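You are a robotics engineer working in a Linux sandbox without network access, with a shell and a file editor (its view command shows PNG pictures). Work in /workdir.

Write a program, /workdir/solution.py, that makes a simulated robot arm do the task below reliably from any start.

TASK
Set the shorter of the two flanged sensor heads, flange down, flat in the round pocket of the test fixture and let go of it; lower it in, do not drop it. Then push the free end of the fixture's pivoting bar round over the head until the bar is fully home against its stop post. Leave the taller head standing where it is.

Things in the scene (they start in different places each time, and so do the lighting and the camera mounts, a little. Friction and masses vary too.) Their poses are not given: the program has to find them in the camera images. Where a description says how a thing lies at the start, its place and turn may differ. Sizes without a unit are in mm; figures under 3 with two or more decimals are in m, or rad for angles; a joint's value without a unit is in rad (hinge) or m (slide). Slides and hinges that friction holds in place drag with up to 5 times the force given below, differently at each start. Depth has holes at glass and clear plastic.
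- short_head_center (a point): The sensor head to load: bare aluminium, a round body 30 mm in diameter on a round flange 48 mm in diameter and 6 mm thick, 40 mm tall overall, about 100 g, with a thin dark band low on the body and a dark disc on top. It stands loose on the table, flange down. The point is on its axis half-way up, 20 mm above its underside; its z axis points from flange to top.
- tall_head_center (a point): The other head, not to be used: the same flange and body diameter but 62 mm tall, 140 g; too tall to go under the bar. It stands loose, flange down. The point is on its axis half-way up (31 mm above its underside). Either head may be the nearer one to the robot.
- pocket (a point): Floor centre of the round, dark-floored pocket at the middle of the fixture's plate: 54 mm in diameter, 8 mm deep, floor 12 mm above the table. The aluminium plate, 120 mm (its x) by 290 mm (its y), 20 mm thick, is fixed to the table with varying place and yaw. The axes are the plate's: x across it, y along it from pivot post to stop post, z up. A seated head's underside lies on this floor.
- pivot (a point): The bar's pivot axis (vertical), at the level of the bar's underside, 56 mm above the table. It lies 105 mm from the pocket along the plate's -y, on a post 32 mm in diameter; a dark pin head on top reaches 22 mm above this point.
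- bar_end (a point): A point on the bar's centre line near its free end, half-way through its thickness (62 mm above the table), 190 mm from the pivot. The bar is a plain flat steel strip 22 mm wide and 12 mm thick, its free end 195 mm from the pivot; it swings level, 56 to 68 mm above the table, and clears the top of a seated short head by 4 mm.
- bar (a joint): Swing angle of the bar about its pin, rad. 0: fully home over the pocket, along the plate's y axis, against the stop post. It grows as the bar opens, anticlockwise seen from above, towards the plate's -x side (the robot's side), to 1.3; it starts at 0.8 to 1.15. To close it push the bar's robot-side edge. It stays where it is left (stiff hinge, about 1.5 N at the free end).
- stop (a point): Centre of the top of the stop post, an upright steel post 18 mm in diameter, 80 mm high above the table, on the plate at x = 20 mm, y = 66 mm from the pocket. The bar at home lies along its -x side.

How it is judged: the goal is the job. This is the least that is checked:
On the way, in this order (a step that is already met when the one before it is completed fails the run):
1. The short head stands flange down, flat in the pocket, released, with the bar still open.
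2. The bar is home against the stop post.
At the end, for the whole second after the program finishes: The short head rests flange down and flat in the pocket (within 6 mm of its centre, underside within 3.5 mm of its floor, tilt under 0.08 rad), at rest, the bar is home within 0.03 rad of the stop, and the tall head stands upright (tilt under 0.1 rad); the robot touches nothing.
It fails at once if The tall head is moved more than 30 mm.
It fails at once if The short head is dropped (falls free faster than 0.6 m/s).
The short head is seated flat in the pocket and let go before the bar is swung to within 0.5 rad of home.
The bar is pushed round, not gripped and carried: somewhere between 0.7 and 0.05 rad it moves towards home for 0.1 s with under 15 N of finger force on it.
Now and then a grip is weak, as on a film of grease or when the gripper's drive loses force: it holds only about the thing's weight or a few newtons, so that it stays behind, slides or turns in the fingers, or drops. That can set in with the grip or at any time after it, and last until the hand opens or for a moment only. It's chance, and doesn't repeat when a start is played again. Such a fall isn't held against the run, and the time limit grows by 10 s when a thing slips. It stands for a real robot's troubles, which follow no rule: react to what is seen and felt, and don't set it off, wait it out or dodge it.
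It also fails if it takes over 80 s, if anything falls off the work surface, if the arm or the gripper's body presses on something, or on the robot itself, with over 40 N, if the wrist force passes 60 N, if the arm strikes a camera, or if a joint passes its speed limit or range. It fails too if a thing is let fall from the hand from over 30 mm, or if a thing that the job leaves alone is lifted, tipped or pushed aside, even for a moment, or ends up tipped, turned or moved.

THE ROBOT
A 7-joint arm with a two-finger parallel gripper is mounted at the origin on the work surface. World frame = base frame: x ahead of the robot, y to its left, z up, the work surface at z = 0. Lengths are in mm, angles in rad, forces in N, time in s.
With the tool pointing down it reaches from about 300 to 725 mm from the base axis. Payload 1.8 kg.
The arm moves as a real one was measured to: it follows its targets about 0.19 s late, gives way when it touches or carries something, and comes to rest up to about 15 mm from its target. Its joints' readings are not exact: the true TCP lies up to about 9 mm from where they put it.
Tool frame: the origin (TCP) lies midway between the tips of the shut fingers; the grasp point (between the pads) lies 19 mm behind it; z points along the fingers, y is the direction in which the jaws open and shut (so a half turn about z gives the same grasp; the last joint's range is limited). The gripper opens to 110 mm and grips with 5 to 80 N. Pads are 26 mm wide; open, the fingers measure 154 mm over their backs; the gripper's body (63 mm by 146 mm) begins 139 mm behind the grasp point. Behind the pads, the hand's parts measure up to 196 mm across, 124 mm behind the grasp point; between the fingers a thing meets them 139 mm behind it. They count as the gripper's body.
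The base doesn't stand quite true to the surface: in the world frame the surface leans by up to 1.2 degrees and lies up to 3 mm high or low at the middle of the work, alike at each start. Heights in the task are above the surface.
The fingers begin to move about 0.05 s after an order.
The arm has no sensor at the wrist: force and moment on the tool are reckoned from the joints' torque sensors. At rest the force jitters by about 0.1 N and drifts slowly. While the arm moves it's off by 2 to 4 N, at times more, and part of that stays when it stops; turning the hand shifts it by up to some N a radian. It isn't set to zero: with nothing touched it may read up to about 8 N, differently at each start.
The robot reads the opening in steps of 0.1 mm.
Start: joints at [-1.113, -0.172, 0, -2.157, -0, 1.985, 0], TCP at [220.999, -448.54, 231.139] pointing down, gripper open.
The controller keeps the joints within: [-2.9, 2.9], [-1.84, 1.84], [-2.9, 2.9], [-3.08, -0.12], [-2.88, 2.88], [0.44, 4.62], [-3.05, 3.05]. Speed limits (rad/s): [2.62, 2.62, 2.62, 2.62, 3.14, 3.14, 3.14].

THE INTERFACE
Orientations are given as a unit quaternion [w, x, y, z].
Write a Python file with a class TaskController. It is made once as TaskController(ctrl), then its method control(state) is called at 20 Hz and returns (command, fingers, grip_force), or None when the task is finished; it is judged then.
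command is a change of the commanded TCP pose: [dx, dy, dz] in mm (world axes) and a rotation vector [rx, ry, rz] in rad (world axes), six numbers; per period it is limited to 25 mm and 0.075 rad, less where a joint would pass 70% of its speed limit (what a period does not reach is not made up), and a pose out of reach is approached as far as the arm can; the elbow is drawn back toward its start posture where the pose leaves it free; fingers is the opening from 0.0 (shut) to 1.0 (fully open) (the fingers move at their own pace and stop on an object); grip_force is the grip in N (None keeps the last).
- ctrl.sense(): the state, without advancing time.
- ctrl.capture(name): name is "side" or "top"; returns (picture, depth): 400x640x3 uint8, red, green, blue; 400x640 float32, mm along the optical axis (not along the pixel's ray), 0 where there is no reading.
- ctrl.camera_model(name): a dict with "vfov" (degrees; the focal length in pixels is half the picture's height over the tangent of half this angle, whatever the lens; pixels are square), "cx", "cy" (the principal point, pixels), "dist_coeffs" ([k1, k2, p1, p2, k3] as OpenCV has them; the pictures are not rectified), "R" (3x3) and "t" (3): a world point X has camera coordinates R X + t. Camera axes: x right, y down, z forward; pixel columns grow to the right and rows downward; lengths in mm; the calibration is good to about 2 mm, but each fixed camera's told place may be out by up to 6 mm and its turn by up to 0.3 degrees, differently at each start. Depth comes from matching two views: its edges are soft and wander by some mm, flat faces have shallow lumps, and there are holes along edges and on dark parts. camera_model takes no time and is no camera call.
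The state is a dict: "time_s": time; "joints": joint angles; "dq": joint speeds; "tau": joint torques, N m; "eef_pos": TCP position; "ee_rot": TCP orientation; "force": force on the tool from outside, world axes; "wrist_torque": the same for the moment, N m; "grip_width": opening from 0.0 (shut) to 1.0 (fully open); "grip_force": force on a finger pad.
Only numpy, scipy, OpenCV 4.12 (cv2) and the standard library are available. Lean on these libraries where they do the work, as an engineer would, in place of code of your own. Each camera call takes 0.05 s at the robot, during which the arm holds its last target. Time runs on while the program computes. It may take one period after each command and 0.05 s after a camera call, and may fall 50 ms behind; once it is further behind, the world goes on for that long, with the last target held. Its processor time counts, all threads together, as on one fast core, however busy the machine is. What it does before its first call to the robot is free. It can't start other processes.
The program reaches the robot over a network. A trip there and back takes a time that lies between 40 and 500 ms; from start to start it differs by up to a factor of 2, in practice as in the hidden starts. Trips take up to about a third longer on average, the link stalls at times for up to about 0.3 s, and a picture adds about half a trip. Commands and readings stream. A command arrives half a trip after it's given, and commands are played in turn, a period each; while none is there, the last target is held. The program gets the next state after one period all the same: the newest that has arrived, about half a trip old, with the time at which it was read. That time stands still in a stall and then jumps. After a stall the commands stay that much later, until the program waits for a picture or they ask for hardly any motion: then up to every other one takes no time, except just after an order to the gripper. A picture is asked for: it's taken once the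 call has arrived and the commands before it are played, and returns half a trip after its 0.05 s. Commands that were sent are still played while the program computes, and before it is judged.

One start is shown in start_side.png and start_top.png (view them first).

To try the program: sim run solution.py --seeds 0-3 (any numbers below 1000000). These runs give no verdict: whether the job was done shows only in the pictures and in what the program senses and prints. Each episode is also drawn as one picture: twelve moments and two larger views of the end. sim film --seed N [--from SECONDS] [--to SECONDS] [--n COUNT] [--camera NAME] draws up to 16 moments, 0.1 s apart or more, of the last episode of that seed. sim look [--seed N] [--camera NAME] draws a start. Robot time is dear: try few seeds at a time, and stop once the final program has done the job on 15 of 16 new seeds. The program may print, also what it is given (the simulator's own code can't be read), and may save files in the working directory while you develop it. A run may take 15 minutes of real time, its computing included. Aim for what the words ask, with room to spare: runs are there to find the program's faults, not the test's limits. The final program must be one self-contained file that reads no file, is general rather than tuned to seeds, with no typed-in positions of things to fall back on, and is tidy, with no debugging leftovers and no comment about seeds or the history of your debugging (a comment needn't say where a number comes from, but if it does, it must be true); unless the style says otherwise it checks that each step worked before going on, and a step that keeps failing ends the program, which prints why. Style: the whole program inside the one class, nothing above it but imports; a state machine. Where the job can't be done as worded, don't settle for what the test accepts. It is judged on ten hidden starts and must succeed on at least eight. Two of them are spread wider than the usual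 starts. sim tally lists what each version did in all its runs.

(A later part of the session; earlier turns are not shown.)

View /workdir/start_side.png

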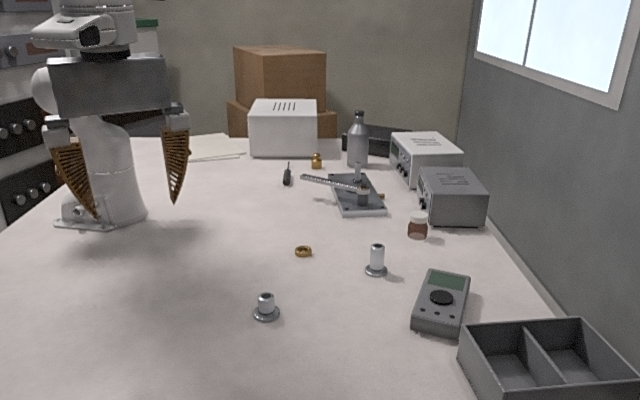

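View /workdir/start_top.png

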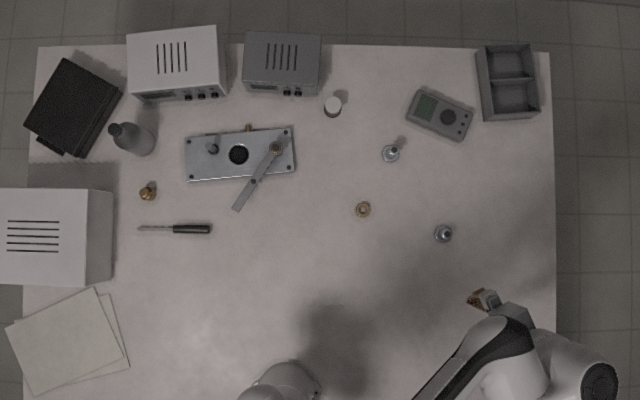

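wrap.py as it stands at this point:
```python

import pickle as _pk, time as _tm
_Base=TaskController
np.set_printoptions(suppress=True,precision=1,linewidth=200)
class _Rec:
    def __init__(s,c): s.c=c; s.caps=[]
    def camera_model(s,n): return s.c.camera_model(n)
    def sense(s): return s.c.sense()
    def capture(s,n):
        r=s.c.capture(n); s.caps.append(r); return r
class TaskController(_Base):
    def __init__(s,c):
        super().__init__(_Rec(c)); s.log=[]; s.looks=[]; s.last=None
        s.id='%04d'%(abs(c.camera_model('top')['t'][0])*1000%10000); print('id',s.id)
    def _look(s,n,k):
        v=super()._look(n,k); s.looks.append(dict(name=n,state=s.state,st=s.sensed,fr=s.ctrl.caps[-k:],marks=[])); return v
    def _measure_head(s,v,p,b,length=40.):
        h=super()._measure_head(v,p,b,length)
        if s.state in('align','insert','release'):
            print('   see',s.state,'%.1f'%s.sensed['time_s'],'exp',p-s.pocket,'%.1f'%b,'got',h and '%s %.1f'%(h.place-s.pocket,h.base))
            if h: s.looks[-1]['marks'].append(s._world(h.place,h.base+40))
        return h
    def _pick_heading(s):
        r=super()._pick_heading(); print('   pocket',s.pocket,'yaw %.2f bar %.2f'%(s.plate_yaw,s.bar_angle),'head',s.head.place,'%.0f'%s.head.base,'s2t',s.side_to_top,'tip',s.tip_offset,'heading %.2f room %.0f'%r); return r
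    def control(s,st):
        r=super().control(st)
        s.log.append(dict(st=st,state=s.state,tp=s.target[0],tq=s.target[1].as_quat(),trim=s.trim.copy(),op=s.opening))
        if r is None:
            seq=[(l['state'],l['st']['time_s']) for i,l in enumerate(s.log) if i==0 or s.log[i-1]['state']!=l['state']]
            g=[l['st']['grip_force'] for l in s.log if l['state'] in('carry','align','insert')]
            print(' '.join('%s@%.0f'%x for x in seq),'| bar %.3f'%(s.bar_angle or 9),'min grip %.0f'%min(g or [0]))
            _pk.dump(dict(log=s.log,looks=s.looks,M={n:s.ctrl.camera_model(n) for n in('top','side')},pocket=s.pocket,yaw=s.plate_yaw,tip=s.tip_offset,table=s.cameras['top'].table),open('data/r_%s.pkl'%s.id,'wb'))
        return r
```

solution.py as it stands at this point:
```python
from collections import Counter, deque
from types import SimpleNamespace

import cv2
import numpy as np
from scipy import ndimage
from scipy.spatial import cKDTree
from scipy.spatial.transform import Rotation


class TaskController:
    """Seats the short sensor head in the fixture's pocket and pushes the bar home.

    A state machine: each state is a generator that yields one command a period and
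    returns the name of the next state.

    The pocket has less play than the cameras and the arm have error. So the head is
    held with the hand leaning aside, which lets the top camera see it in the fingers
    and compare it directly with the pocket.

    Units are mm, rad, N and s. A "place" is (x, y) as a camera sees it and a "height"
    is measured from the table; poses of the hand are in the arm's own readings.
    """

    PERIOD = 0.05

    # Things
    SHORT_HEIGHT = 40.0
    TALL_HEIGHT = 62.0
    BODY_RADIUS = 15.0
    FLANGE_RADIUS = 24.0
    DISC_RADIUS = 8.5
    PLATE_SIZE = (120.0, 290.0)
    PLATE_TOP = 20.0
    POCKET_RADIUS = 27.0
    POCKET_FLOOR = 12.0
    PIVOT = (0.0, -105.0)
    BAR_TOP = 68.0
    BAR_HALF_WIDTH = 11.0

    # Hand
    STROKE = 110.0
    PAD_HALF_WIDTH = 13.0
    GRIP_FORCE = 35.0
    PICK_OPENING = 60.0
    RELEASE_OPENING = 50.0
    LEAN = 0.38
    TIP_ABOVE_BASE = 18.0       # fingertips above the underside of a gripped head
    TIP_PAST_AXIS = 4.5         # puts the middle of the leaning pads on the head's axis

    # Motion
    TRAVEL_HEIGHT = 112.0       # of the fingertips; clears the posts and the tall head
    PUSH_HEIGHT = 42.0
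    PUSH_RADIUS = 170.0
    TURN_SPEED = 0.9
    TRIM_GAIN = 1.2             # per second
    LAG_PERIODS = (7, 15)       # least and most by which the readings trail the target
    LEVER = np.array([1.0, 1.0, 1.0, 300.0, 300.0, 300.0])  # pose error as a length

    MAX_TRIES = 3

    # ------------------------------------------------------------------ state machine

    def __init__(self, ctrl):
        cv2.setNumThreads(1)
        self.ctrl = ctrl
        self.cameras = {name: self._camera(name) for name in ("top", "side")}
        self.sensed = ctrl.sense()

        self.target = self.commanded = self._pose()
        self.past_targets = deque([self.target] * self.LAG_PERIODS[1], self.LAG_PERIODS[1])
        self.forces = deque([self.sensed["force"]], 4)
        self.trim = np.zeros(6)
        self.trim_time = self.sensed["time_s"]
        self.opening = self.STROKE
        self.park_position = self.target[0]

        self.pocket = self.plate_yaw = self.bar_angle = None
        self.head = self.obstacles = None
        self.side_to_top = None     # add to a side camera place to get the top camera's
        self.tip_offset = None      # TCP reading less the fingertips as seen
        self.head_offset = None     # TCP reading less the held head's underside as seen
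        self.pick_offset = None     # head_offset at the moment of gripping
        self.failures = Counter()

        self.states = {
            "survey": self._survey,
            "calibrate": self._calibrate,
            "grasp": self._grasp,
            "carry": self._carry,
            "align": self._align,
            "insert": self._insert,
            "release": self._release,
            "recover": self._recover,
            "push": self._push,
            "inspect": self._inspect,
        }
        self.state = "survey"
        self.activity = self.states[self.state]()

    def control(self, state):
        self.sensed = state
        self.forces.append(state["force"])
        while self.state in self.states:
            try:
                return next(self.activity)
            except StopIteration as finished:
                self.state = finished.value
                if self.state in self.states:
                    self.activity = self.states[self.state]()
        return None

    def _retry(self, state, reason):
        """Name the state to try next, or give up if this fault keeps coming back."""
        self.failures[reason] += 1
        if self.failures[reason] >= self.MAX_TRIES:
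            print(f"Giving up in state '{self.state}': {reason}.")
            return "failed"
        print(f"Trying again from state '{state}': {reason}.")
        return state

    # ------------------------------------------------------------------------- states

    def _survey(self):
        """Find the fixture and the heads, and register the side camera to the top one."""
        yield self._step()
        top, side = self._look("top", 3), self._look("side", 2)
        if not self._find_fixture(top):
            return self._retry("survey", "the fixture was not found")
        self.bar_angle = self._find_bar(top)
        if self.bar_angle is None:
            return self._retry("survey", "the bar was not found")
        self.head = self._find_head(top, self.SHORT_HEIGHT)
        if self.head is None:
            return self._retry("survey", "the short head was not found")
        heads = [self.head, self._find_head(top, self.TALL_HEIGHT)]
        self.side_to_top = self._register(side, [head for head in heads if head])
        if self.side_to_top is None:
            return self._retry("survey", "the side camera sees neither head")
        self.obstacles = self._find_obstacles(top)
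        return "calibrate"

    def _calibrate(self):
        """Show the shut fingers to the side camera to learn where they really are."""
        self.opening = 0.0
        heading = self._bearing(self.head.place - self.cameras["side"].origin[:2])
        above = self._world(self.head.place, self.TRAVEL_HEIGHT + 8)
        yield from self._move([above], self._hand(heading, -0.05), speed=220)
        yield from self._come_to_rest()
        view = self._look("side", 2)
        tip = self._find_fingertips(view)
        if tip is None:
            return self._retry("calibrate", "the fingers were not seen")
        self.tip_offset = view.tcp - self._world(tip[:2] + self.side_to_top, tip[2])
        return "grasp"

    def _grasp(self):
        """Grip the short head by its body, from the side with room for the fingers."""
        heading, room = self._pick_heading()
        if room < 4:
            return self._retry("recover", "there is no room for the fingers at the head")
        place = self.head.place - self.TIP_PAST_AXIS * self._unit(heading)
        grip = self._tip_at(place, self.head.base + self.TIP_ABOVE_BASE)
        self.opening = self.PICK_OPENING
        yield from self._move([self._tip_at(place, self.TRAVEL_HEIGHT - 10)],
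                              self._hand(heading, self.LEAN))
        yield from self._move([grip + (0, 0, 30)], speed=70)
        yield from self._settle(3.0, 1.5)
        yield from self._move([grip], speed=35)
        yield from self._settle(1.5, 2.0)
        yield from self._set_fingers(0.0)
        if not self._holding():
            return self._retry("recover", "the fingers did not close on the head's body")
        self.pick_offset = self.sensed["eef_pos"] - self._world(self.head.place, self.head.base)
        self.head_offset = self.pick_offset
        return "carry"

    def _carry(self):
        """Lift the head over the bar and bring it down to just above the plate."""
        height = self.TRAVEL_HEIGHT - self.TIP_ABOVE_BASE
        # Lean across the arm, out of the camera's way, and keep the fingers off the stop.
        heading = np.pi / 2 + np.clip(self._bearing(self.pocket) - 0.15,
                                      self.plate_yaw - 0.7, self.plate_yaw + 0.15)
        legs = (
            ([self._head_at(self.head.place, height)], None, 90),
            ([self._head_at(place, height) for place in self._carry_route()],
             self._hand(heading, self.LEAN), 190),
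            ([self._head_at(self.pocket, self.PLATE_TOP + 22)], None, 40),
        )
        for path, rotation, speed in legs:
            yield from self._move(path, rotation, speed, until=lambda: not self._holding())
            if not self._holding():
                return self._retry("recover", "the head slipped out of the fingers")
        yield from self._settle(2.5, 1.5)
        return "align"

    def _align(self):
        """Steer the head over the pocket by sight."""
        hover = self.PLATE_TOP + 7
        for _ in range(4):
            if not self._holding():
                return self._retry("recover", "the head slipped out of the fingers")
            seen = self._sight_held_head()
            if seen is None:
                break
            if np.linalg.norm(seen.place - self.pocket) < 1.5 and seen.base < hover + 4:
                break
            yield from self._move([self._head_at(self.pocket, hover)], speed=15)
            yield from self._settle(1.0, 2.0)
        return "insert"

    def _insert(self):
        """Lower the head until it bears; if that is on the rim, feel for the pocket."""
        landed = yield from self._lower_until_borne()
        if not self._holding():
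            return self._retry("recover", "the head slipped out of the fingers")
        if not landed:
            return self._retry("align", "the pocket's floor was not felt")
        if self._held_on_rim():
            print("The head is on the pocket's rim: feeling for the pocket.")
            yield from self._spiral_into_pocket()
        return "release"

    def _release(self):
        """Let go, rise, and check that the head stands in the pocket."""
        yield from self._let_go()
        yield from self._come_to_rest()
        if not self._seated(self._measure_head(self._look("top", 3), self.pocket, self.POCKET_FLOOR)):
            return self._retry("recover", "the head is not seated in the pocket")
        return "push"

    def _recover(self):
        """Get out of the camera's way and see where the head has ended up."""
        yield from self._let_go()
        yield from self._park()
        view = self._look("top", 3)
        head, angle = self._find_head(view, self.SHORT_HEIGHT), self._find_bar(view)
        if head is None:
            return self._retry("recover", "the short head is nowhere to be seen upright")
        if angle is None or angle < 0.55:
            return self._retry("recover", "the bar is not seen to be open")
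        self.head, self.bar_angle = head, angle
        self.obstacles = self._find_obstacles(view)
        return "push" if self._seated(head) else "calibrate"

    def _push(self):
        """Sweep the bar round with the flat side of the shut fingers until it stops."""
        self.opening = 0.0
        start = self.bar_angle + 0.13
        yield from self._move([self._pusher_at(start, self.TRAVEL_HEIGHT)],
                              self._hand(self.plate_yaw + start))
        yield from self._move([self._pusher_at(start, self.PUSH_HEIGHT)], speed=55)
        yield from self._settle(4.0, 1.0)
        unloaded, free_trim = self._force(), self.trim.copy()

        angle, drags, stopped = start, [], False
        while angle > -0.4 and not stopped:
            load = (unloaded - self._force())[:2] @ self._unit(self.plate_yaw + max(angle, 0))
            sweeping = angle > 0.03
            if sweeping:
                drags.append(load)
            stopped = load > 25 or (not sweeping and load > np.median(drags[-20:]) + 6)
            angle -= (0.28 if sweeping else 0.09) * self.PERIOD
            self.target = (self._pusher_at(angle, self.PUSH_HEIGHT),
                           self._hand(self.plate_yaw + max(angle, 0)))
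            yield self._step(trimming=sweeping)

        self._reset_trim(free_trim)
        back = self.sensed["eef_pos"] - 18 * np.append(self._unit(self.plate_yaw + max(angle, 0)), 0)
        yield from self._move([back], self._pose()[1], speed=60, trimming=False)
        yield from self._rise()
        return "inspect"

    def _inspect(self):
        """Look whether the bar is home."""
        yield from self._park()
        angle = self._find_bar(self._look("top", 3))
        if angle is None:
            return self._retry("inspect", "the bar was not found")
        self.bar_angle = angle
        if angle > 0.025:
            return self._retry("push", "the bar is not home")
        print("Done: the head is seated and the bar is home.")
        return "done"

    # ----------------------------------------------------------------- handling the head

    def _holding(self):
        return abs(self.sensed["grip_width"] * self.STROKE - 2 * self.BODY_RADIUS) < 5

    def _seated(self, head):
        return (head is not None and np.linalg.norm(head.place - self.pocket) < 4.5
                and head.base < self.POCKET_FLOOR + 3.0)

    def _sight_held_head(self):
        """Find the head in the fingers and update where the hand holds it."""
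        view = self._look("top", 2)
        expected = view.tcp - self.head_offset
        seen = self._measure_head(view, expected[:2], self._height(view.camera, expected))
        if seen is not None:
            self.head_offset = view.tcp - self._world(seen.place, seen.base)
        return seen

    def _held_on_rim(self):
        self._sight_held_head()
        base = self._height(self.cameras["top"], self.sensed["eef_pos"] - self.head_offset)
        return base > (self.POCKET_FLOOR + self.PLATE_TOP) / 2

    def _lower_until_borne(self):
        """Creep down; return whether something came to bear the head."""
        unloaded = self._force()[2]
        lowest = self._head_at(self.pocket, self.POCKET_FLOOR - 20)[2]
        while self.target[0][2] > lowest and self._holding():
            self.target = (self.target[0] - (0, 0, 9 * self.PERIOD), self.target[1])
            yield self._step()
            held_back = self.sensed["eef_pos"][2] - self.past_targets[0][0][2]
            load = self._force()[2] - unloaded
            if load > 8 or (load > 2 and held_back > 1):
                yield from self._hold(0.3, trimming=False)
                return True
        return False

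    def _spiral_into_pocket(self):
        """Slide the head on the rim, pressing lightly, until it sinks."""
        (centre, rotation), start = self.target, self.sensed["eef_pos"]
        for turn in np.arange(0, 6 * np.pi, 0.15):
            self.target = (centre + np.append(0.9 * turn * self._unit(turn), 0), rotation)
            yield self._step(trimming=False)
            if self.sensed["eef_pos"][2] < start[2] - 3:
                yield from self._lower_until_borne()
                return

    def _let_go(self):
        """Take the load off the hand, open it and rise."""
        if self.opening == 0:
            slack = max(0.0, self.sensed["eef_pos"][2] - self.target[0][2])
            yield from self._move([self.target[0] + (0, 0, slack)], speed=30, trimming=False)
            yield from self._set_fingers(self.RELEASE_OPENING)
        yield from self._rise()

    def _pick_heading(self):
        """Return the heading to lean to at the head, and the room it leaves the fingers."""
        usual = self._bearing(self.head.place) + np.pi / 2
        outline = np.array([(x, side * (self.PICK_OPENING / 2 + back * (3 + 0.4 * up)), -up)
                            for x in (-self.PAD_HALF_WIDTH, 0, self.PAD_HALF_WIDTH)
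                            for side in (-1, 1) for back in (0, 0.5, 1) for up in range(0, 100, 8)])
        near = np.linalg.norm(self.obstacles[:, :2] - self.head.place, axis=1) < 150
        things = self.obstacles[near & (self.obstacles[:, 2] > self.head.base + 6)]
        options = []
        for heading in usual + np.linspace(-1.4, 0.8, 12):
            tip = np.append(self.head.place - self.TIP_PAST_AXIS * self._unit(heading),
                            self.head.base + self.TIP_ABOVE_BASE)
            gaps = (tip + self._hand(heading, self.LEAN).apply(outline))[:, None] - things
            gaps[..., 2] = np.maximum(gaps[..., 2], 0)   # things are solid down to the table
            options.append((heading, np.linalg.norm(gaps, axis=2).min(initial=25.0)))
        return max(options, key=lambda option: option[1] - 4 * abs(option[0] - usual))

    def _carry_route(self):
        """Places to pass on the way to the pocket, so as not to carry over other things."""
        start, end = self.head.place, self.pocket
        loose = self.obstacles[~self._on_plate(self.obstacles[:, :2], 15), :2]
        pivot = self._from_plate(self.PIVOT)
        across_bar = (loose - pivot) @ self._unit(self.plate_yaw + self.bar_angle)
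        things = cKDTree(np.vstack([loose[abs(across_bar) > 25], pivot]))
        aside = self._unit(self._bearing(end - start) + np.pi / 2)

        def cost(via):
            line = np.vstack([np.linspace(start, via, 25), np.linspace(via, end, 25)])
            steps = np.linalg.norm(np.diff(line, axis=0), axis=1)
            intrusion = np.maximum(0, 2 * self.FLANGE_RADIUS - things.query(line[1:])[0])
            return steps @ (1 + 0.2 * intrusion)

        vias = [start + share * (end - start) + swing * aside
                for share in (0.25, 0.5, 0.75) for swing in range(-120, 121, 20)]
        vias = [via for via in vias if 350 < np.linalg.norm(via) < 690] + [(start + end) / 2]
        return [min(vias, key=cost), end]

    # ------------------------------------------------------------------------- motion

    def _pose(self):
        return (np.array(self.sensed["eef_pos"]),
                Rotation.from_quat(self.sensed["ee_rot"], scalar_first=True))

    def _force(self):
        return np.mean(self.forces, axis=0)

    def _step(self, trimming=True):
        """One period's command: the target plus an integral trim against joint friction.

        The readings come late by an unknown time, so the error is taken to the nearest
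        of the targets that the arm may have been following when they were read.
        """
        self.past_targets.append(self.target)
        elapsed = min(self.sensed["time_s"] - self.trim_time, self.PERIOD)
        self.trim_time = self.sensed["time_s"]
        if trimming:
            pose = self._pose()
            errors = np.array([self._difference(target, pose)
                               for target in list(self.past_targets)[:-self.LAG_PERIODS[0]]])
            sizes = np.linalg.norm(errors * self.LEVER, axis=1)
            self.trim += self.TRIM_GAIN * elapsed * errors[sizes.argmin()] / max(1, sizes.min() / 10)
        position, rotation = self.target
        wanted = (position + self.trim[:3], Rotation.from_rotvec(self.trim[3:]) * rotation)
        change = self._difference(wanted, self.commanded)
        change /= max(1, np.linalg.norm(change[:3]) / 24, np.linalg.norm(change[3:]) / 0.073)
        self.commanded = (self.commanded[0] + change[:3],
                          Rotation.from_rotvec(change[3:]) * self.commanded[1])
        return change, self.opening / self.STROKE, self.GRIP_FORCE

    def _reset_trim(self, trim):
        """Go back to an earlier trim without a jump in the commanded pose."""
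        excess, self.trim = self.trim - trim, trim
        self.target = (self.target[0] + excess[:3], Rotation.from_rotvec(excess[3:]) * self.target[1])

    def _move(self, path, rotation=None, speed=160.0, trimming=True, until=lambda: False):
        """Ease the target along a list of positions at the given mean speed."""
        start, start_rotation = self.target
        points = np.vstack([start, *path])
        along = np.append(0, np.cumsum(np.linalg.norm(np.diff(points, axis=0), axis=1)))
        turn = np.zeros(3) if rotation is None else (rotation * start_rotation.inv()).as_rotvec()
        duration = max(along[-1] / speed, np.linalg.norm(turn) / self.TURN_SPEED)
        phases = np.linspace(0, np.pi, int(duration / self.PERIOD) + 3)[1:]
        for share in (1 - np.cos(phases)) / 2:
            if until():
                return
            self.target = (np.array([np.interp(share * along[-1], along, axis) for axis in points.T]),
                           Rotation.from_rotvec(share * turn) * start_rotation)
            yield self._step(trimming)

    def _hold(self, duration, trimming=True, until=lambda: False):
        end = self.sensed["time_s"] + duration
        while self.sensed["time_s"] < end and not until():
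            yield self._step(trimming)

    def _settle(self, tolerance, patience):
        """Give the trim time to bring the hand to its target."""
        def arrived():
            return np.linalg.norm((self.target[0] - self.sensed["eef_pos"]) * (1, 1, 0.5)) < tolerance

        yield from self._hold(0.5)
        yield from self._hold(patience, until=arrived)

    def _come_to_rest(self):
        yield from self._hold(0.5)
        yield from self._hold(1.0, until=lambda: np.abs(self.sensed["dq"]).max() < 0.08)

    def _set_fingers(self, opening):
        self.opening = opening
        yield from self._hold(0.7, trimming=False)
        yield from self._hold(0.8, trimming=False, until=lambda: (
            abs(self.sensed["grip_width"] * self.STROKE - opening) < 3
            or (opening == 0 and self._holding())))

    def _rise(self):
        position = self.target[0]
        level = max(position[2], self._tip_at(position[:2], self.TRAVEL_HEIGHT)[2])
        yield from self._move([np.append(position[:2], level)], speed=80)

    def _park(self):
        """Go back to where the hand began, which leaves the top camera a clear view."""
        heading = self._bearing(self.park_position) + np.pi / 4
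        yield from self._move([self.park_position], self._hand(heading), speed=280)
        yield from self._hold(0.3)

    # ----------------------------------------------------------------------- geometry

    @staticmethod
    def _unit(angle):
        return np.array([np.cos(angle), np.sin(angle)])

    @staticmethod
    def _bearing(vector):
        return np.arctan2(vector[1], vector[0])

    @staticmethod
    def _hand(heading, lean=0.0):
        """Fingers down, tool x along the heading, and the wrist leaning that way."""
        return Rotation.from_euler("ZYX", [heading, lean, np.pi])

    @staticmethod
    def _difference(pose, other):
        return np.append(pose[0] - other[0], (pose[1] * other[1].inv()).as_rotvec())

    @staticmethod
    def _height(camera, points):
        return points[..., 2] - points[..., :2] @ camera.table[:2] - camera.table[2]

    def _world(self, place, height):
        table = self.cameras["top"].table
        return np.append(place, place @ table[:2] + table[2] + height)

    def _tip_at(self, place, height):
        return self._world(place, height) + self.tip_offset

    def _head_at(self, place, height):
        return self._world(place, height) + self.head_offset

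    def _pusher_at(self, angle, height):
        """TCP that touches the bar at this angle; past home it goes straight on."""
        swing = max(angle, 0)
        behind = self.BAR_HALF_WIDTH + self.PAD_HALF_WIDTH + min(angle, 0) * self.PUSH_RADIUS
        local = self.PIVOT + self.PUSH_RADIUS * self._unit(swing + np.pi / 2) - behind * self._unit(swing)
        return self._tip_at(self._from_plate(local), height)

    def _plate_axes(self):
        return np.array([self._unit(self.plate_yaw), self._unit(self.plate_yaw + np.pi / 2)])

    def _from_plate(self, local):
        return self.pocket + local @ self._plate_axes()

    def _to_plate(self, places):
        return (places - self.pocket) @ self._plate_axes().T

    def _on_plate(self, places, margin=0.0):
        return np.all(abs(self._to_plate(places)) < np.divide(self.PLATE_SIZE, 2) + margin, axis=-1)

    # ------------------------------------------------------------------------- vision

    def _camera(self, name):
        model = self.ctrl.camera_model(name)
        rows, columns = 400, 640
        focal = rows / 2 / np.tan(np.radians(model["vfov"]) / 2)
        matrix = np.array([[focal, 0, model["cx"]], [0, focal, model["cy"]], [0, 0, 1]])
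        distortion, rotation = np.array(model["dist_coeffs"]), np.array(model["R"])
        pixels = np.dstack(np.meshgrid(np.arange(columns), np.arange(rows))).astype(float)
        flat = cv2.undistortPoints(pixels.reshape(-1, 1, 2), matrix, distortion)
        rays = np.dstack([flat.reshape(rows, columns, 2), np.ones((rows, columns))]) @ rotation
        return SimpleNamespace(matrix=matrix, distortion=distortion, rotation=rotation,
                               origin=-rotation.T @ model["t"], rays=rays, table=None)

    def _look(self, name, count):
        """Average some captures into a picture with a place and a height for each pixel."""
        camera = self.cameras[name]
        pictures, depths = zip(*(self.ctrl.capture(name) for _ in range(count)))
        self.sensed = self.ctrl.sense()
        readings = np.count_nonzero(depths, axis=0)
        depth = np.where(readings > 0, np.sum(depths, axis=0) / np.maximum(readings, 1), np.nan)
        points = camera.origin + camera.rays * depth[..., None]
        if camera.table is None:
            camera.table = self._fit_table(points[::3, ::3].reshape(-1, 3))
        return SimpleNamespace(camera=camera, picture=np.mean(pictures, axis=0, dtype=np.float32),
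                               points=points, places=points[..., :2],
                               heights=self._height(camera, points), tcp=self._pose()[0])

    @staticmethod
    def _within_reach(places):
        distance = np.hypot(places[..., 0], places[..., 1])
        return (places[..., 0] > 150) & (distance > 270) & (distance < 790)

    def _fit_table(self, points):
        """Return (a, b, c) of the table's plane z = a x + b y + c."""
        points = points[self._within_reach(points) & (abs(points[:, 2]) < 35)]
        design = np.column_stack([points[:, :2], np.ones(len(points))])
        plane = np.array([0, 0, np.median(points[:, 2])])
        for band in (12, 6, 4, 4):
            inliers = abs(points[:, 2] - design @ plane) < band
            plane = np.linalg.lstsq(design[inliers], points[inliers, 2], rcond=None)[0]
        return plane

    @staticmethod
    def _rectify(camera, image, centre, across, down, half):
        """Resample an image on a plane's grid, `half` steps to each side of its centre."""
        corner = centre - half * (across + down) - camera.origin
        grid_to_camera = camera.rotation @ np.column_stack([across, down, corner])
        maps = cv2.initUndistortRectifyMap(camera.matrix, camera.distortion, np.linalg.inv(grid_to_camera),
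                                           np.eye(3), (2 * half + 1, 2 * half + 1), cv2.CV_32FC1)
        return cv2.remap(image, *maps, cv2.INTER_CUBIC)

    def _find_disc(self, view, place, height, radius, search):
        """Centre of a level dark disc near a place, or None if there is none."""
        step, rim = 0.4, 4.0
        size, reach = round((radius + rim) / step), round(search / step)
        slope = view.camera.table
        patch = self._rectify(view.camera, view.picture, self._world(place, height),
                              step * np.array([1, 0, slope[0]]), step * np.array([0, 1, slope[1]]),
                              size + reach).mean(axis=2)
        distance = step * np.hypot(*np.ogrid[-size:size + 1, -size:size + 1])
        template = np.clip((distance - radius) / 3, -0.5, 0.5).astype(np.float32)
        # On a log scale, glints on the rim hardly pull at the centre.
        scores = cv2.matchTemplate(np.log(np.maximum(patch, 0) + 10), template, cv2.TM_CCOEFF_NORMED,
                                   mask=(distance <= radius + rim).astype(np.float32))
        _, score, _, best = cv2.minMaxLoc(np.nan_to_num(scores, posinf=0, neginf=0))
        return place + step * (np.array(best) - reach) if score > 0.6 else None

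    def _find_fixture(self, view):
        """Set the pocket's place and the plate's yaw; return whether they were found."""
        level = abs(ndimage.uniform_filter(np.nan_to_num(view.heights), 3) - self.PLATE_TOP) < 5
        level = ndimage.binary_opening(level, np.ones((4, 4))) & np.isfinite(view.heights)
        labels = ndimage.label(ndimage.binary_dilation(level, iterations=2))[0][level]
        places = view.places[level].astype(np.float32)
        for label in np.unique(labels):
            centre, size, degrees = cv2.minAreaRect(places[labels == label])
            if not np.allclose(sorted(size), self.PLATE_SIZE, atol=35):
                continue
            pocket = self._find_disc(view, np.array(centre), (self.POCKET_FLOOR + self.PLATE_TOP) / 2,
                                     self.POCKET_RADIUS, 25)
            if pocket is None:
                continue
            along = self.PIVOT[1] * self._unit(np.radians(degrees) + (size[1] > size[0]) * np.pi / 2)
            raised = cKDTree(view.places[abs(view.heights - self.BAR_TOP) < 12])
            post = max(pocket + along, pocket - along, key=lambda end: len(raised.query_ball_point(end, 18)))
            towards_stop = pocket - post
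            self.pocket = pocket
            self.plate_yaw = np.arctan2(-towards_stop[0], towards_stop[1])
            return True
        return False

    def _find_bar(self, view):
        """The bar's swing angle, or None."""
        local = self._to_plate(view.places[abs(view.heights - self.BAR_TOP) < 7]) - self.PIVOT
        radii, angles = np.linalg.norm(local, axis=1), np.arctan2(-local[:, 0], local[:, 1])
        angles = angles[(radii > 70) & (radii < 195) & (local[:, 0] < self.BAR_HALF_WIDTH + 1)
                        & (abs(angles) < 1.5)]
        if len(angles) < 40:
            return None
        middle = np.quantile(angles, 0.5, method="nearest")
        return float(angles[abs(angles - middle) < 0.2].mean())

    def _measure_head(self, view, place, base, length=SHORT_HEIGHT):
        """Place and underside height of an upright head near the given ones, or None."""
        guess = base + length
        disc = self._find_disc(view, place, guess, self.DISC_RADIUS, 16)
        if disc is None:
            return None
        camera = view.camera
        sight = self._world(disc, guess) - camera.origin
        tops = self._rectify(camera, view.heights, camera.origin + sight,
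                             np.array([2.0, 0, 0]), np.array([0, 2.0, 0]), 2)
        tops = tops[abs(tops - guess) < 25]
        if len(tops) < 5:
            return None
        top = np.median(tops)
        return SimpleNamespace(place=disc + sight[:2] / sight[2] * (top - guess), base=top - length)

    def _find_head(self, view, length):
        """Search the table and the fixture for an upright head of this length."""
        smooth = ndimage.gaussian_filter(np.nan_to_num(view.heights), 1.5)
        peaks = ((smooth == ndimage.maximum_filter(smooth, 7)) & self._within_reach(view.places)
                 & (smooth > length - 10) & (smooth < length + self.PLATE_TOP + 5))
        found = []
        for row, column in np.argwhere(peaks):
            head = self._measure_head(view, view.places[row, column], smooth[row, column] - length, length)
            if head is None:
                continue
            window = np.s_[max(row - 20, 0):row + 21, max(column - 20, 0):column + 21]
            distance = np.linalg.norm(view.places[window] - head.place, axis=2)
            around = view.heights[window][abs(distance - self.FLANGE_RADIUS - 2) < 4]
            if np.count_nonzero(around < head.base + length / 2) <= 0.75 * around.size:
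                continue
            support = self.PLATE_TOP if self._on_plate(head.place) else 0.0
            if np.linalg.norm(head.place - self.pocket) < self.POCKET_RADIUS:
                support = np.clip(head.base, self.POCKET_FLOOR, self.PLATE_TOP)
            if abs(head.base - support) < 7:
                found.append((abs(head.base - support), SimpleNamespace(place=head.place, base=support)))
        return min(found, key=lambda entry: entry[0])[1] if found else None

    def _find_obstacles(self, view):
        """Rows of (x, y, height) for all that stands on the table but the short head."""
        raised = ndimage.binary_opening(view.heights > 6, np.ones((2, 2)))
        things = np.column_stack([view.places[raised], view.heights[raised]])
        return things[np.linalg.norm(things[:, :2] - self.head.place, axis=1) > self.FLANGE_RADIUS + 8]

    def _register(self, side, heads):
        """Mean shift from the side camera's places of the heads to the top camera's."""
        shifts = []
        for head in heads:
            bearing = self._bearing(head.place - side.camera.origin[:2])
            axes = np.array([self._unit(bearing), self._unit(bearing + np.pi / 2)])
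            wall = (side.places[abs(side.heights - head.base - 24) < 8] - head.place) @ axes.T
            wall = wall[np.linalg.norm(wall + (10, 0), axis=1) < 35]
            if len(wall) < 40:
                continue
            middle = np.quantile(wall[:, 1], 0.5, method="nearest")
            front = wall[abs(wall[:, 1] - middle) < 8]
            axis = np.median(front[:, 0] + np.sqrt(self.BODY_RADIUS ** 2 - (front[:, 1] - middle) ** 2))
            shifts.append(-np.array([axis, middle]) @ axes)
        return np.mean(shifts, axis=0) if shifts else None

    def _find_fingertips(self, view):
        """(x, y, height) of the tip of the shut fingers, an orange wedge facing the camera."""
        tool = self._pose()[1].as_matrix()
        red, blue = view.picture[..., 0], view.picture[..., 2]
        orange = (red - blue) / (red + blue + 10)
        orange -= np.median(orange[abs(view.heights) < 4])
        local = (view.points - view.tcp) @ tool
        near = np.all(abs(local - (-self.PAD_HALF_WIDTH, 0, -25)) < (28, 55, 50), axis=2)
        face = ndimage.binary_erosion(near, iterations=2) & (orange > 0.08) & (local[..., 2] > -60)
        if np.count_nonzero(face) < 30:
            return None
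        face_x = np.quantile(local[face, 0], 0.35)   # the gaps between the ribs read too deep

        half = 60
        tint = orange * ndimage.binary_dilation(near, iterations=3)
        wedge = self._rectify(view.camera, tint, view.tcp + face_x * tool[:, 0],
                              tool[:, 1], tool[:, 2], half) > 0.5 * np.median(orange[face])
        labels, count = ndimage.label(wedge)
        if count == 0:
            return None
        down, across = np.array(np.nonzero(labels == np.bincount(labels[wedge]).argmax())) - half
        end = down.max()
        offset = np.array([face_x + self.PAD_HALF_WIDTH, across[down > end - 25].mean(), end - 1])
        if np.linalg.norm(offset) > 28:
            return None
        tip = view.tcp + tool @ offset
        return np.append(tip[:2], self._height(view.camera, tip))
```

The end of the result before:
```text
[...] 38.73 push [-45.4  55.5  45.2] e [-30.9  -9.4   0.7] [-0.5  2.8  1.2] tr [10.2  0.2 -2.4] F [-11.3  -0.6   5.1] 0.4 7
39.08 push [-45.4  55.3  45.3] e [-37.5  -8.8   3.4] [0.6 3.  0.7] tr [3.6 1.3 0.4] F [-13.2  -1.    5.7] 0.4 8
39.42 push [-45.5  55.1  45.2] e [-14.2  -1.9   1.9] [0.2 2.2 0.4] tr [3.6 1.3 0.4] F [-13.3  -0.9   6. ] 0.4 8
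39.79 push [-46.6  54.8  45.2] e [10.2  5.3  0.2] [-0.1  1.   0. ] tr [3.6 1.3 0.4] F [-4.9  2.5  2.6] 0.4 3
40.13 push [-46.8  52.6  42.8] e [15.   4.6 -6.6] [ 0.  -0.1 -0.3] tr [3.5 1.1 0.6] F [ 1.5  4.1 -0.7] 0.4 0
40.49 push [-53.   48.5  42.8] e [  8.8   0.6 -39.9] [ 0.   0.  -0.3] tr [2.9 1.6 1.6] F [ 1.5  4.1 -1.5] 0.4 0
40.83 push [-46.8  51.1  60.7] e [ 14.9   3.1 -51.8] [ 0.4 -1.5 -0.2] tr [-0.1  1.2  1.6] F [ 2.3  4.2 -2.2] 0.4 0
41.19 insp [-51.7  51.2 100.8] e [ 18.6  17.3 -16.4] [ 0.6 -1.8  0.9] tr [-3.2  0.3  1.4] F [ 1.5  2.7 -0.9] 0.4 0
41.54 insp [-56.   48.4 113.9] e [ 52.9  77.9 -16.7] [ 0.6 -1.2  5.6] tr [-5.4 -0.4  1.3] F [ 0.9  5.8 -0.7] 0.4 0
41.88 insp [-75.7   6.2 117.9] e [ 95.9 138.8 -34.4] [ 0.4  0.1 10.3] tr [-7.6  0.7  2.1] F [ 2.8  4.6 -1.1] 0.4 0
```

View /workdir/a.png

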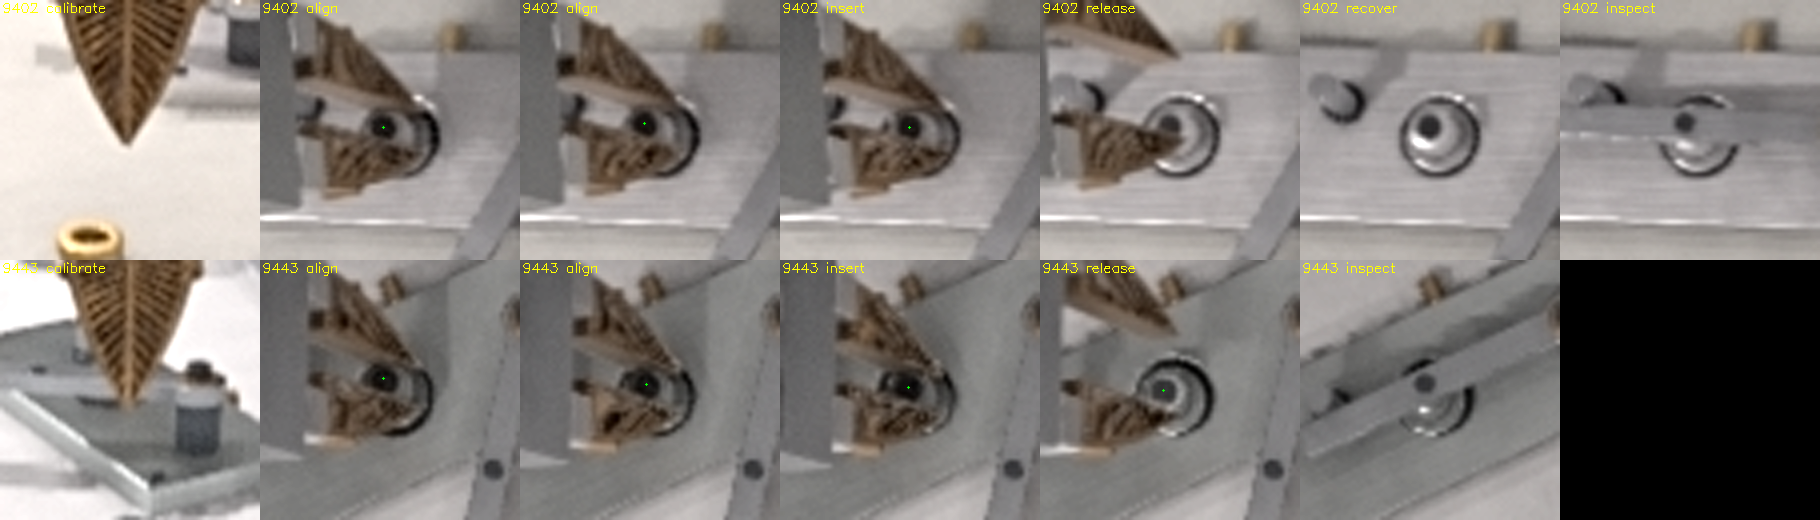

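```bash
cd /workdir; cat > ed.py <<'E'
s=open('solution.py').read()
def rep(a,b):
    global s
    assert s.count(a)==1,(s.count(a),a); s=s.replace(a,b)
def between(a,b,new):
    global s
    i=s.index(a); j=s.index(b,i); s=s[:i]+new+s[j:]
def save(): open('solution.py','w').write(s)
E
python3 - <<'E'
from ed import *
rep("GRIP_FORCE = 35.0\n    PICK_OPENING = 60.0\n    RELEASE_OPENING = 50.0\n","GRIP_FORCE = 20.0\n    OPENING = 64.0\n")
rep("TRAVEL_HEIGHT = 112.0","TRAVEL_HEIGHT = 120.0")
rep("    PIVOT = (0.0, -105.0)\n","    PIVOT = (0.0, -105.0)       # in the plate's axes, from the pocket\n    BARE_PLATE = (28.0, -34.0)  # likewise; a spot where the head can stand flat\n")
rep("    PUSH_HEIGHT = 42.0\n","    HOVER_HEIGHT = 27.0         # of the head's underside while it is being aligned\n    PUSH_HEIGHT = 42.0\n")
rep("        self.pick_offset = None     # head_offset at the moment of gripping\n","")
rep('''            "release": self._release,
            "recover": self._recover,
''','''            "straighten": self._straighten,
            "release": self._release,
            "locate": self._locate,
''')
rep("self.TRAVEL_HEIGHT + 8)","self.TRAVEL_HEIGHT)")
rep("self.PICK_OPENING / 2","self.OPENING / 2")
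between("    def _grasp(self):","    def _inspect(self):",'''    def _grasp(self):
        """Grip the short head by its body, from the side with room for the fingers."""
        heading, room = self._pick_heading()
        if room < 4:
            return self._retry("locate", "there is no room for the fingers at the head")
        grip = self._grip_position(heading)
        self.opening = self.OPENING
        yield from self._move([np.append(grip[:2], self.target[0][2] - 15)], self._hand(heading, self.LEAN))
        yield from self._move([grip + (0, 0, 32)], speed=70)
        yield from self._settle(3.0, 1.5)
        yield from self._move([grip], speed=35)
        if not (yield from self._close_on_head()):
            return self._retry("release", "the fingers did not close on the head's body")
        leaning_in_pocket = np.linalg.norm(self.head.place - self.pocket) < self.POCKET_RADIUS
        return "straighten" if leaning_in_pocket else "carry"

    def _carry(self):
        """Lift the head over the bar and bring it down to above the pocket."""
        height = self.TRAVEL_HEIGHT - self.TIP_ABOVE_BASE
        yield from self._move_head([self.head.place], height, 90)
        yield from self._move_head(self._carry_route(), height, 190,
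                                   self._hand(self._place_heading(), self.LEAN))
        yield from self._move_head([self.pocket], self.HOVER_HEIGHT + 15, 45)
        if not self._holding():
            return self._retry("release", "the head slipped out of the fingers")
        yield from self._settle(2.5, 1.0)
        return "align"

    def _align(self):
        """Steer the head over the pocket by sight."""
        for _ in range(4):
            if not self._holding():
                return self._retry("release", "the head slipped out of the fingers")
            seen = self._sight_held_head()
            if seen and np.linalg.norm(seen.place - self.pocket) < 1.5 and seen.base < self.HOVER_HEIGHT + 5:
                return "insert"
            yield from self._move_head([self.pocket], self.HOVER_HEIGHT, 15)
            yield from self._settle(1.0, 2.0)
        print("The head could not be aligned by sight: going on by touch.")
        return "insert"

    def _insert(self):
        """Lower the head until it bears; if that is on the rim, feel for the pocket."""
        landed = yield from self._lower_until_borne()
        if not self._holding():
            return self._retry("release", "the head slipped out of the fingers")
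        if not landed:
            return self._retry("align", "the pocket's floor was not felt")
        self._sight_held_head()
        if self._held_head().base < self.POCKET_FLOOR + 3:
            return "release"
        print("The head is on the pocket's rim: feeling for the pocket.")
        if (yield from self._spiral_into_pocket()):
            return "release"
        return self._retry("straighten", "the head does not go into the pocket")

    def _straighten(self):
        """Stand a head that is askew in the fingers on the plate, and grip it afresh."""
        spot, heading = self._from_plate(self.BARE_PLATE), self._place_heading()
        clear = self.HOVER_HEIGHT + 12
        yield from self._move_head([self._held_head().place], clear, 50)
        yield from self._move_head([spot], clear, 60, self._hand(heading, self.LEAN))
        yield from self._move_head([spot], self.HOVER_HEIGHT, 25)
        landed = yield from self._lower_until_borne()
        if not self._holding():
            return self._retry("release", "the head slipped out of the fingers")
        if not landed:
            return self._retry("straighten", "the plate was not felt")
        yield from self._let_go()
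        head = self._measure_head(self._look("top", 2), spot, self.PLATE_TOP)
        if head is None:
            return self._retry("release", "the head was not seen on the plate")
        self.head = SimpleNamespace(place=head.place, base=self.PLATE_TOP)
        yield from self._move([self._grip_position(heading)], speed=30)
        if not (yield from self._close_on_head()):
            return self._retry("release", "the fingers did not close on the head's body")
        yield from self._move_head([head.place], clear, 50)
        yield from self._move_head([self.pocket], clear, 60)
        yield from self._come_to_rest()
        return "align"

    def _release(self):
        """Let go, rise, and step aside so that the top camera sees past the fingers."""
        yield from self._let_go()
        yield from self._move([self.target[0] + (0, 0, 25)], speed=35)
        yield from self._rise()
        heading = self._bearing(self.target[1].apply([1, 0, 0]))
        yield from self._move([self.target[0] + 50 * np.append(self._unit(heading), 0)])
        yield from self._hold(0.3)
        return "locate"

    def _locate(self):
        """See where the head has ended up, and that the bar is still open."""
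        view = self._look("top", 3)
        head, angle = self._find_head(view, self.SHORT_HEIGHT), self._find_bar(view)
        if head is None or angle is None:
            yield from self._park()
            view = self._look("top", 3)
            head, angle = self._find_head(view, self.SHORT_HEIGHT), self._find_bar(view)
        if head is None:
            return self._retry("locate", "the short head is nowhere to be seen upright")
        if angle is None or angle < 0.55:
            return self._retry("locate", "the bar is not seen to be open")
        self.head, self.bar_angle = head, angle
        if np.linalg.norm(head.place - self.pocket) < 4.5 and head.base < self.POCKET_FLOOR + 3:
            return "push"
        return self._retry("calibrate", "the head is not seated in the pocket")

    def _push(self):
        """Sweep the bar round with the flat side of the shut fingers until it stops."""
        self.opening = 0.0
        angle = self.bar_angle + 0.16
        yield from self._move([self._pusher_at(angle, self.TRAVEL_HEIGHT)], self._hand(self.plate_yaw + angle))
        yield from self._move([self._pusher_at(angle, self.PUSH_HEIGHT)], speed=55)
        yield from self._settle(4.0, 0.5)
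        unloaded, free_trim = self._force(), self.trim.copy()

        drags, stopped = deque([0.0], 25), False
        while angle > -0.45 and not stopped:
            forward = np.append(self._unit(self.plate_yaw + max(angle, 0)), 0)
            load = (unloaded - self._force()) @ forward
            sweeping = angle > 0.03
            if sweeping:
                drags.append(load)
            stopped = load > 25 or (angle < -0.1 and load > np.median(drags) + 6)
            angle -= (0.28 if sweeping else 0.1) * self.PERIOD
            self.target = (self._pusher_at(angle, self.PUSH_HEIGHT), self._hand(self.plate_yaw + max(angle, 0)))
            yield self._step(trimming=sweeping)

        self._reset_trim(free_trim)
        yield from self._move([self.sensed["eef_pos"] - 30 * forward], self._hand(self._bearing(forward)),
                              speed=70, trimming=False)
        yield from self._rise()
        return "inspect"

''')
between("    def _holding(self):","    def _pick_heading(self):",'''    def _width(self):
        return self.sensed["grip_width"] * self.STROKE

    def _holding(self):
        """Whether anything keeps the fingers from shutting."""
        return self._width() > 5

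    def _grip_position(self, heading):
        return self._tip_at(self.head.place - self.TIP_PAST_AXIS * self._unit(heading),
                            self.head.base + self.TIP_ABOVE_BASE)

    def _close_on_head(self):
        """Grip once the hand is in place; return whether the fingers have the head's body."""
        yield from self._settle(1.5, 2.0)
        self.opening = 0.0
        yield from self._hold(1.5, trimming=False, until=lambda: self._width() < 2 * self.BODY_RADIUS + 3)
        yield from self._hold(0.3, trimming=False)
        self.head_offset = self.sensed["eef_pos"] - self._world(self.head.place, self.head.base)
        return abs(self._width() - 2 * self.BODY_RADIUS) < 7

    def _move_head(self, places, height, speed, rotation=None):
        """Take the held head's underside through the places; stop if the head is lost."""
        path = [self._world(place, height) + self.head_offset for place in places]
        yield from self._move(path, rotation, speed, until=lambda: not self._holding())

    def _held_head(self):
        """Where the arm's readings put the held head."""
        underside = self.sensed["eef_pos"] - self.head_offset
        return SimpleNamespace(place=underside[:2], base=self._height(self.cameras["top"], underside))

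    def _sight_held_head(self):
        """Find the head in the fingers and update where the hand holds it."""
        view = self._look("top", 2)
        expected = self._held_head()
        seen = self._measure_head(view, expected.place, expected.base)
        if seen is not None:
            self.head_offset = view.tcp - self._world(seen.place, seen.base)
        return seen

    def _lower_until_borne(self, trimming=True):
        """Creep down; return whether something came to bear the head."""
        unloaded = self._force()[2]
        lowest = (self._world(self.pocket, self.POCKET_FLOOR - 35) + self.head_offset)[2]
        while self.target[0][2] > lowest and self._holding():
            self.target = (self.target[0] - (0, 0, 9 * self.PERIOD), self.target[1])
            yield self._step(trimming)
            held_back = self.sensed["eef_pos"][2] - self.past_targets[0][0][2]
            load = self._force()[2] - unloaded
            if load > 8 or (load > 2 and held_back > 1):
                yield from self._hold(0.3, trimming=False)
                return True
        return False

    def _spiral_into_pocket(self):
        """Slide the head on the rim, pressing lightly; return whether it sank and bore."""
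        (centre, rotation), start = self.target, self.sensed["eef_pos"]
        for turn in np.arange(np.pi, 5 * np.pi, 0.15):
            self.target = (centre + np.append(turn * self._unit(turn), 0), rotation)
            yield self._step(trimming=False)
            if self.sensed["eef_pos"][2] < start[2] - 3:
                self.target = (self._pose()[0] - (0, 0, 3), rotation)
                yield from self._hold(0.5, trimming=False)
                return (yield from self._lower_until_borne(trimming=False))
        return False

    def _let_go(self):
        """Take the load off the hand, so that it doesn't spring, and open it."""
        if self._holding():
            yield from self._move([self._pose()[0]], speed=30, trimming=False)
            yield from self._hold(0.2, trimming=False)
        self.opening = self.OPENING
        yield from self._hold(1.5, trimming=False, until=lambda: self._width() > self.OPENING - 5)

    def _place_heading(self):
        """Lean across the arm, out of the camera's way, with the fingers clear of the stop."""
        return np.pi / 2 + np.clip(self._bearing(self.pocket) - 0.15,
                                   self.plate_yaw - 0.7, self.plate_yaw + 0.15)

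''')
between("    def _set_fingers(","    def _rise(","")
between("    def _head_at(","    def _pusher_at(","")
between("            support = self.PLATE_TOP if","            if abs(head.base - support)",'''            support = np.clip(head.base, *self._levels_under(head.place))
''')
rep("    def _find_obstacles(",'''    def _levels_under(self, place):
        """Lowest and highest level that a head at this place can stand or lean on."""
        if np.linalg.norm(place - self.pocket) < self.POCKET_RADIUS:
            return self.POCKET_FLOOR, self.PLATE_TOP
        return (self.PLATE_TOP * self._on_plate(place),
                self.PLATE_TOP * self._on_plate(place, self.FLANGE_RADIUS - 4))

    def _find_obstacles(''')
save()
w=open('wrap.py').read()
w=w.replace("if s.state in('align','insert','release'):","if s.state in('align','insert','straighten') or (s.state=='locate' and h and h.base<22):")
w=w.replace("(h.place-s.pocket,h.base))","(h.place-s.pocket,h.base),'sc %.2f w %.1f'%(_sc[0],s._width()))")
w=w.replace("class _Rec:","_sc=[0];_mm=cv2.minMaxLoc\ndef _m(a):\n    r=_mm(a);_sc[0]=r[1];return r\ncv2.minMaxLoc=_m\nclass _Rec:")
open('wrap.py','w').write(w)
E
cat solution.py wrap.py > dev.py; sim run dev.py --seeds 2-5
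```

```text
seed 2: ran (68.28 s, 0.3 s of it while the program computed)
  peaks (forces smoothed over 0.04 s; joint_speed as a share of its limit): {'wrist_N': 14.86, 'joint_speed': 0.37}
  printed:
    id 0962
       pocket [606.4  75. ] yaw -0.01 bar 1.03 head [ 673.7 -157.7] 0 s2t [-1.8 -3.6] tip [-1.  -5.5 -7.5] heading 1.34 room 25
       see align 16.4 exp [-1.  -1.2] 42.3 got [-5.5 -3.2] 45.9 sc 0.85 w 27.4
       see align 20.3 exp [ 0.4 -0.1] 27.2 got None sc 0.84 w 27.4
       see align 21.3 exp [0.4 0.1] 27.1 got [ 1.3 -0.2] 26.4 sc 0.82 w 27.4
       see insert 24.2 exp [ 1.7 -0.3] 14.0 got [ 1.5 -0.5] 15.6 sc 0.80 w 27.4
    The head is on the pocket's rim: feeling for the pocket.
    Trying again from state 'straighten': the head does not go into the pocket.
       see straighten 34.0 exp [ 27.8 -34.2] 20.0 got [ 29.8 -33.4] 19.9 sc 0.92 w 64.0
       see align 39.2 exp [0.8 1.6] 36.7 got [-0.8  0.9] 39.0 sc 0.83 w 27.4
       see align 43.2 exp [-0.4  0. ] 26.8 got [-1.8 -0.1] 27.8 sc 0.84 w 27.4
       see align 44.5 exp [ 0.1 -0.1] 26.9 got [ 0.6 -0.1] 26.7 sc 0.79 w 27.4
       see insert 47.6 exp [ 1.3 -0.2] 14.6 got [ 0.8 -0.6] 14.8 sc 0.81 w 27.4
       see locate 51.6 exp [ 132.9 -353.4] -6.5 got [ 129.9 -349.2] -11.9 sc 0.62 w 64.0
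       see locate 51.6 exp [ 1.3 -1.4] 13.5 got [-0.  -0.7] 14.1 sc 0.93 w 64.0
       see locate 51.6 exp [-111.  -393.2] 19.8 got [-109.8 -398.4] 19.6 sc 0.93 w 64.0
    Done: the head is seated and the bar is home.
    survey@0 calibrate@0 grasp@5 carry@10 align@16 insert@21 straighten@28 align@39 insert@44 release@47 push@51 inspect@63 done@66 | bar 0.007 min grip 20
seed 3: ran (43.96 s, 0.27 s of it while the program computed)
  peaks (forces smoothed over 0.04 s; joint_speed as a share of its limit): {'wrist_N': 14.75, 'joint_speed': 0.5}
  printed:
    id 8823
       pocket [567.9 119.5] yaw 0.24 bar 0.85 head [ 550.4 -371.1] 0 s2t [-2.9 -8. ] tip [ 1.5 -4.6 -1.1] heading 0.98 room 25
       see align 17.6 exp [ 2.9 -1.4] 45.3 got [-6.3 -3.7] 45.1 sc 0.93 w 27.4
       see align 20.8 exp [-0.4  0. ] 27.2 got [ 0.2 -1.1] 29.1 sc 0.93 w 27.4
       see insert 24.1 exp [ 1.2 -0.8] 14.2 got [ 1.3 -0.3] 13.7 sc 0.93 w 27.4
       see locate 27.9 exp [ 1.2 -0.3] 12.5 got [ 0.7 -0.5] 13.5 sc 0.88 w 64.0
    Done: the head is seated and the bar is home.
    survey@0 calibrate@0 grasp@5 carry@11 align@17 insert@20 release@24 push@27 inspect@39 done@42 | bar 0.023 min grip 20
seed 4: ran (46.72 s, 0.32 s of it while the program computed)
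  peaks (forces smoothed over 0.04 s; joint_speed as a share of its limit): {'wrist_N': 12.54, 'joint_speed': 0.54}
  printed:
    id 6666
       pocket [649.3  25.7] yaw -0.02 bar 1.02 head [ 542.6 -271.9] 0 s2t [ 0.6 10.5] tip [  4.5 -11.9   2.3] heading 1.11 room 25
       see align 18.4 exp [1.5 0.1] 40.4 got [-2.5 -0.7] 40.5 sc 0.86 w 27.3
       see align 22.2 exp [0.7 0.3] 26.4 got [0.4 0.2] 27.6 sc 0.83 w 27.3
       see insert 25.6 exp [ 0.8 -0.2] 13.3 got [ 1.4 -0.1] 12.3 sc 0.85 w 27.3
       see locate 29.9 exp [-3.5  0.2] 11.0 got [-0.1 -0.7] 11.6 sc 0.93 w 64.0
    Done: the head is seated and the bar is home.
    survey@0 calibrate@0 grasp@5 carry@12 align@18 insert@22 release@25 push@29 inspect@41 done@44 | bar 0.020 min grip 20
seed 5: ran (53.78 s, 0.28 s of it while the program computed)
  peaks (forces smoothed over 0.04 s; joint_speed as a share of its limit): {'wrist_N': 10.61, 'joint_speed': 0.61}
  printed:
    id 2791
       pocket [608.7 195.8] yaw 0.08 bar 0.84 head [ 442.5 -316.7] 0 s2t [1.4 0.4] tip [ 3.6 -7.2  5.6] heading 0.95 room 25
       see align 19.6 exp [1.6 0.6] 40.4 got [-3.5 -2.4] 32.0 sc 0.83 w 26.3
       see align 23.2 exp [-0.9 -0.2] 26.6 got [-2.  -0.9] 28.3 sc 0.83 w 26.3
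       see align 24.2 exp [0.1 0.2] 26.8 got [1.4 0.8] 24.1 sc 0.83 w 26.3
       see align 27.4 exp [1.9 0.8] 25.2 got [1.4 0.2] 28.2 sc 0.80 w 26.3
       see insert 30.2 exp [-2.4 -2. ] 19.9 got [-1.7 -0.8] 18.1 sc 0.79 w 26.3
    The head is on the pocket's rim: feeling for the pocket.
       see locate 38.3 exp [-6.8 -2.8] 11.7 got [-1.6 -1.2] 11.8 sc 0.89 w 64.0
    Done: the head is seated and the bar is home.
    survey@0 calibrate@0 grasp@5 carry@12 align@19 insert@27 release@34 push@38 inspect@49 done@52 | bar 0.008 min grip 6
seed 2 drawn, picture: /workdir/pics/film_14_2.png
seed 3 drawn, picture: /workdir/pics/film_14_3.png
seed 4 drawn, picture: /workdir/pics/film_14_4.png
seed 5 drawn, picture: /workdir/pics/film_14_5.png
4 run
```

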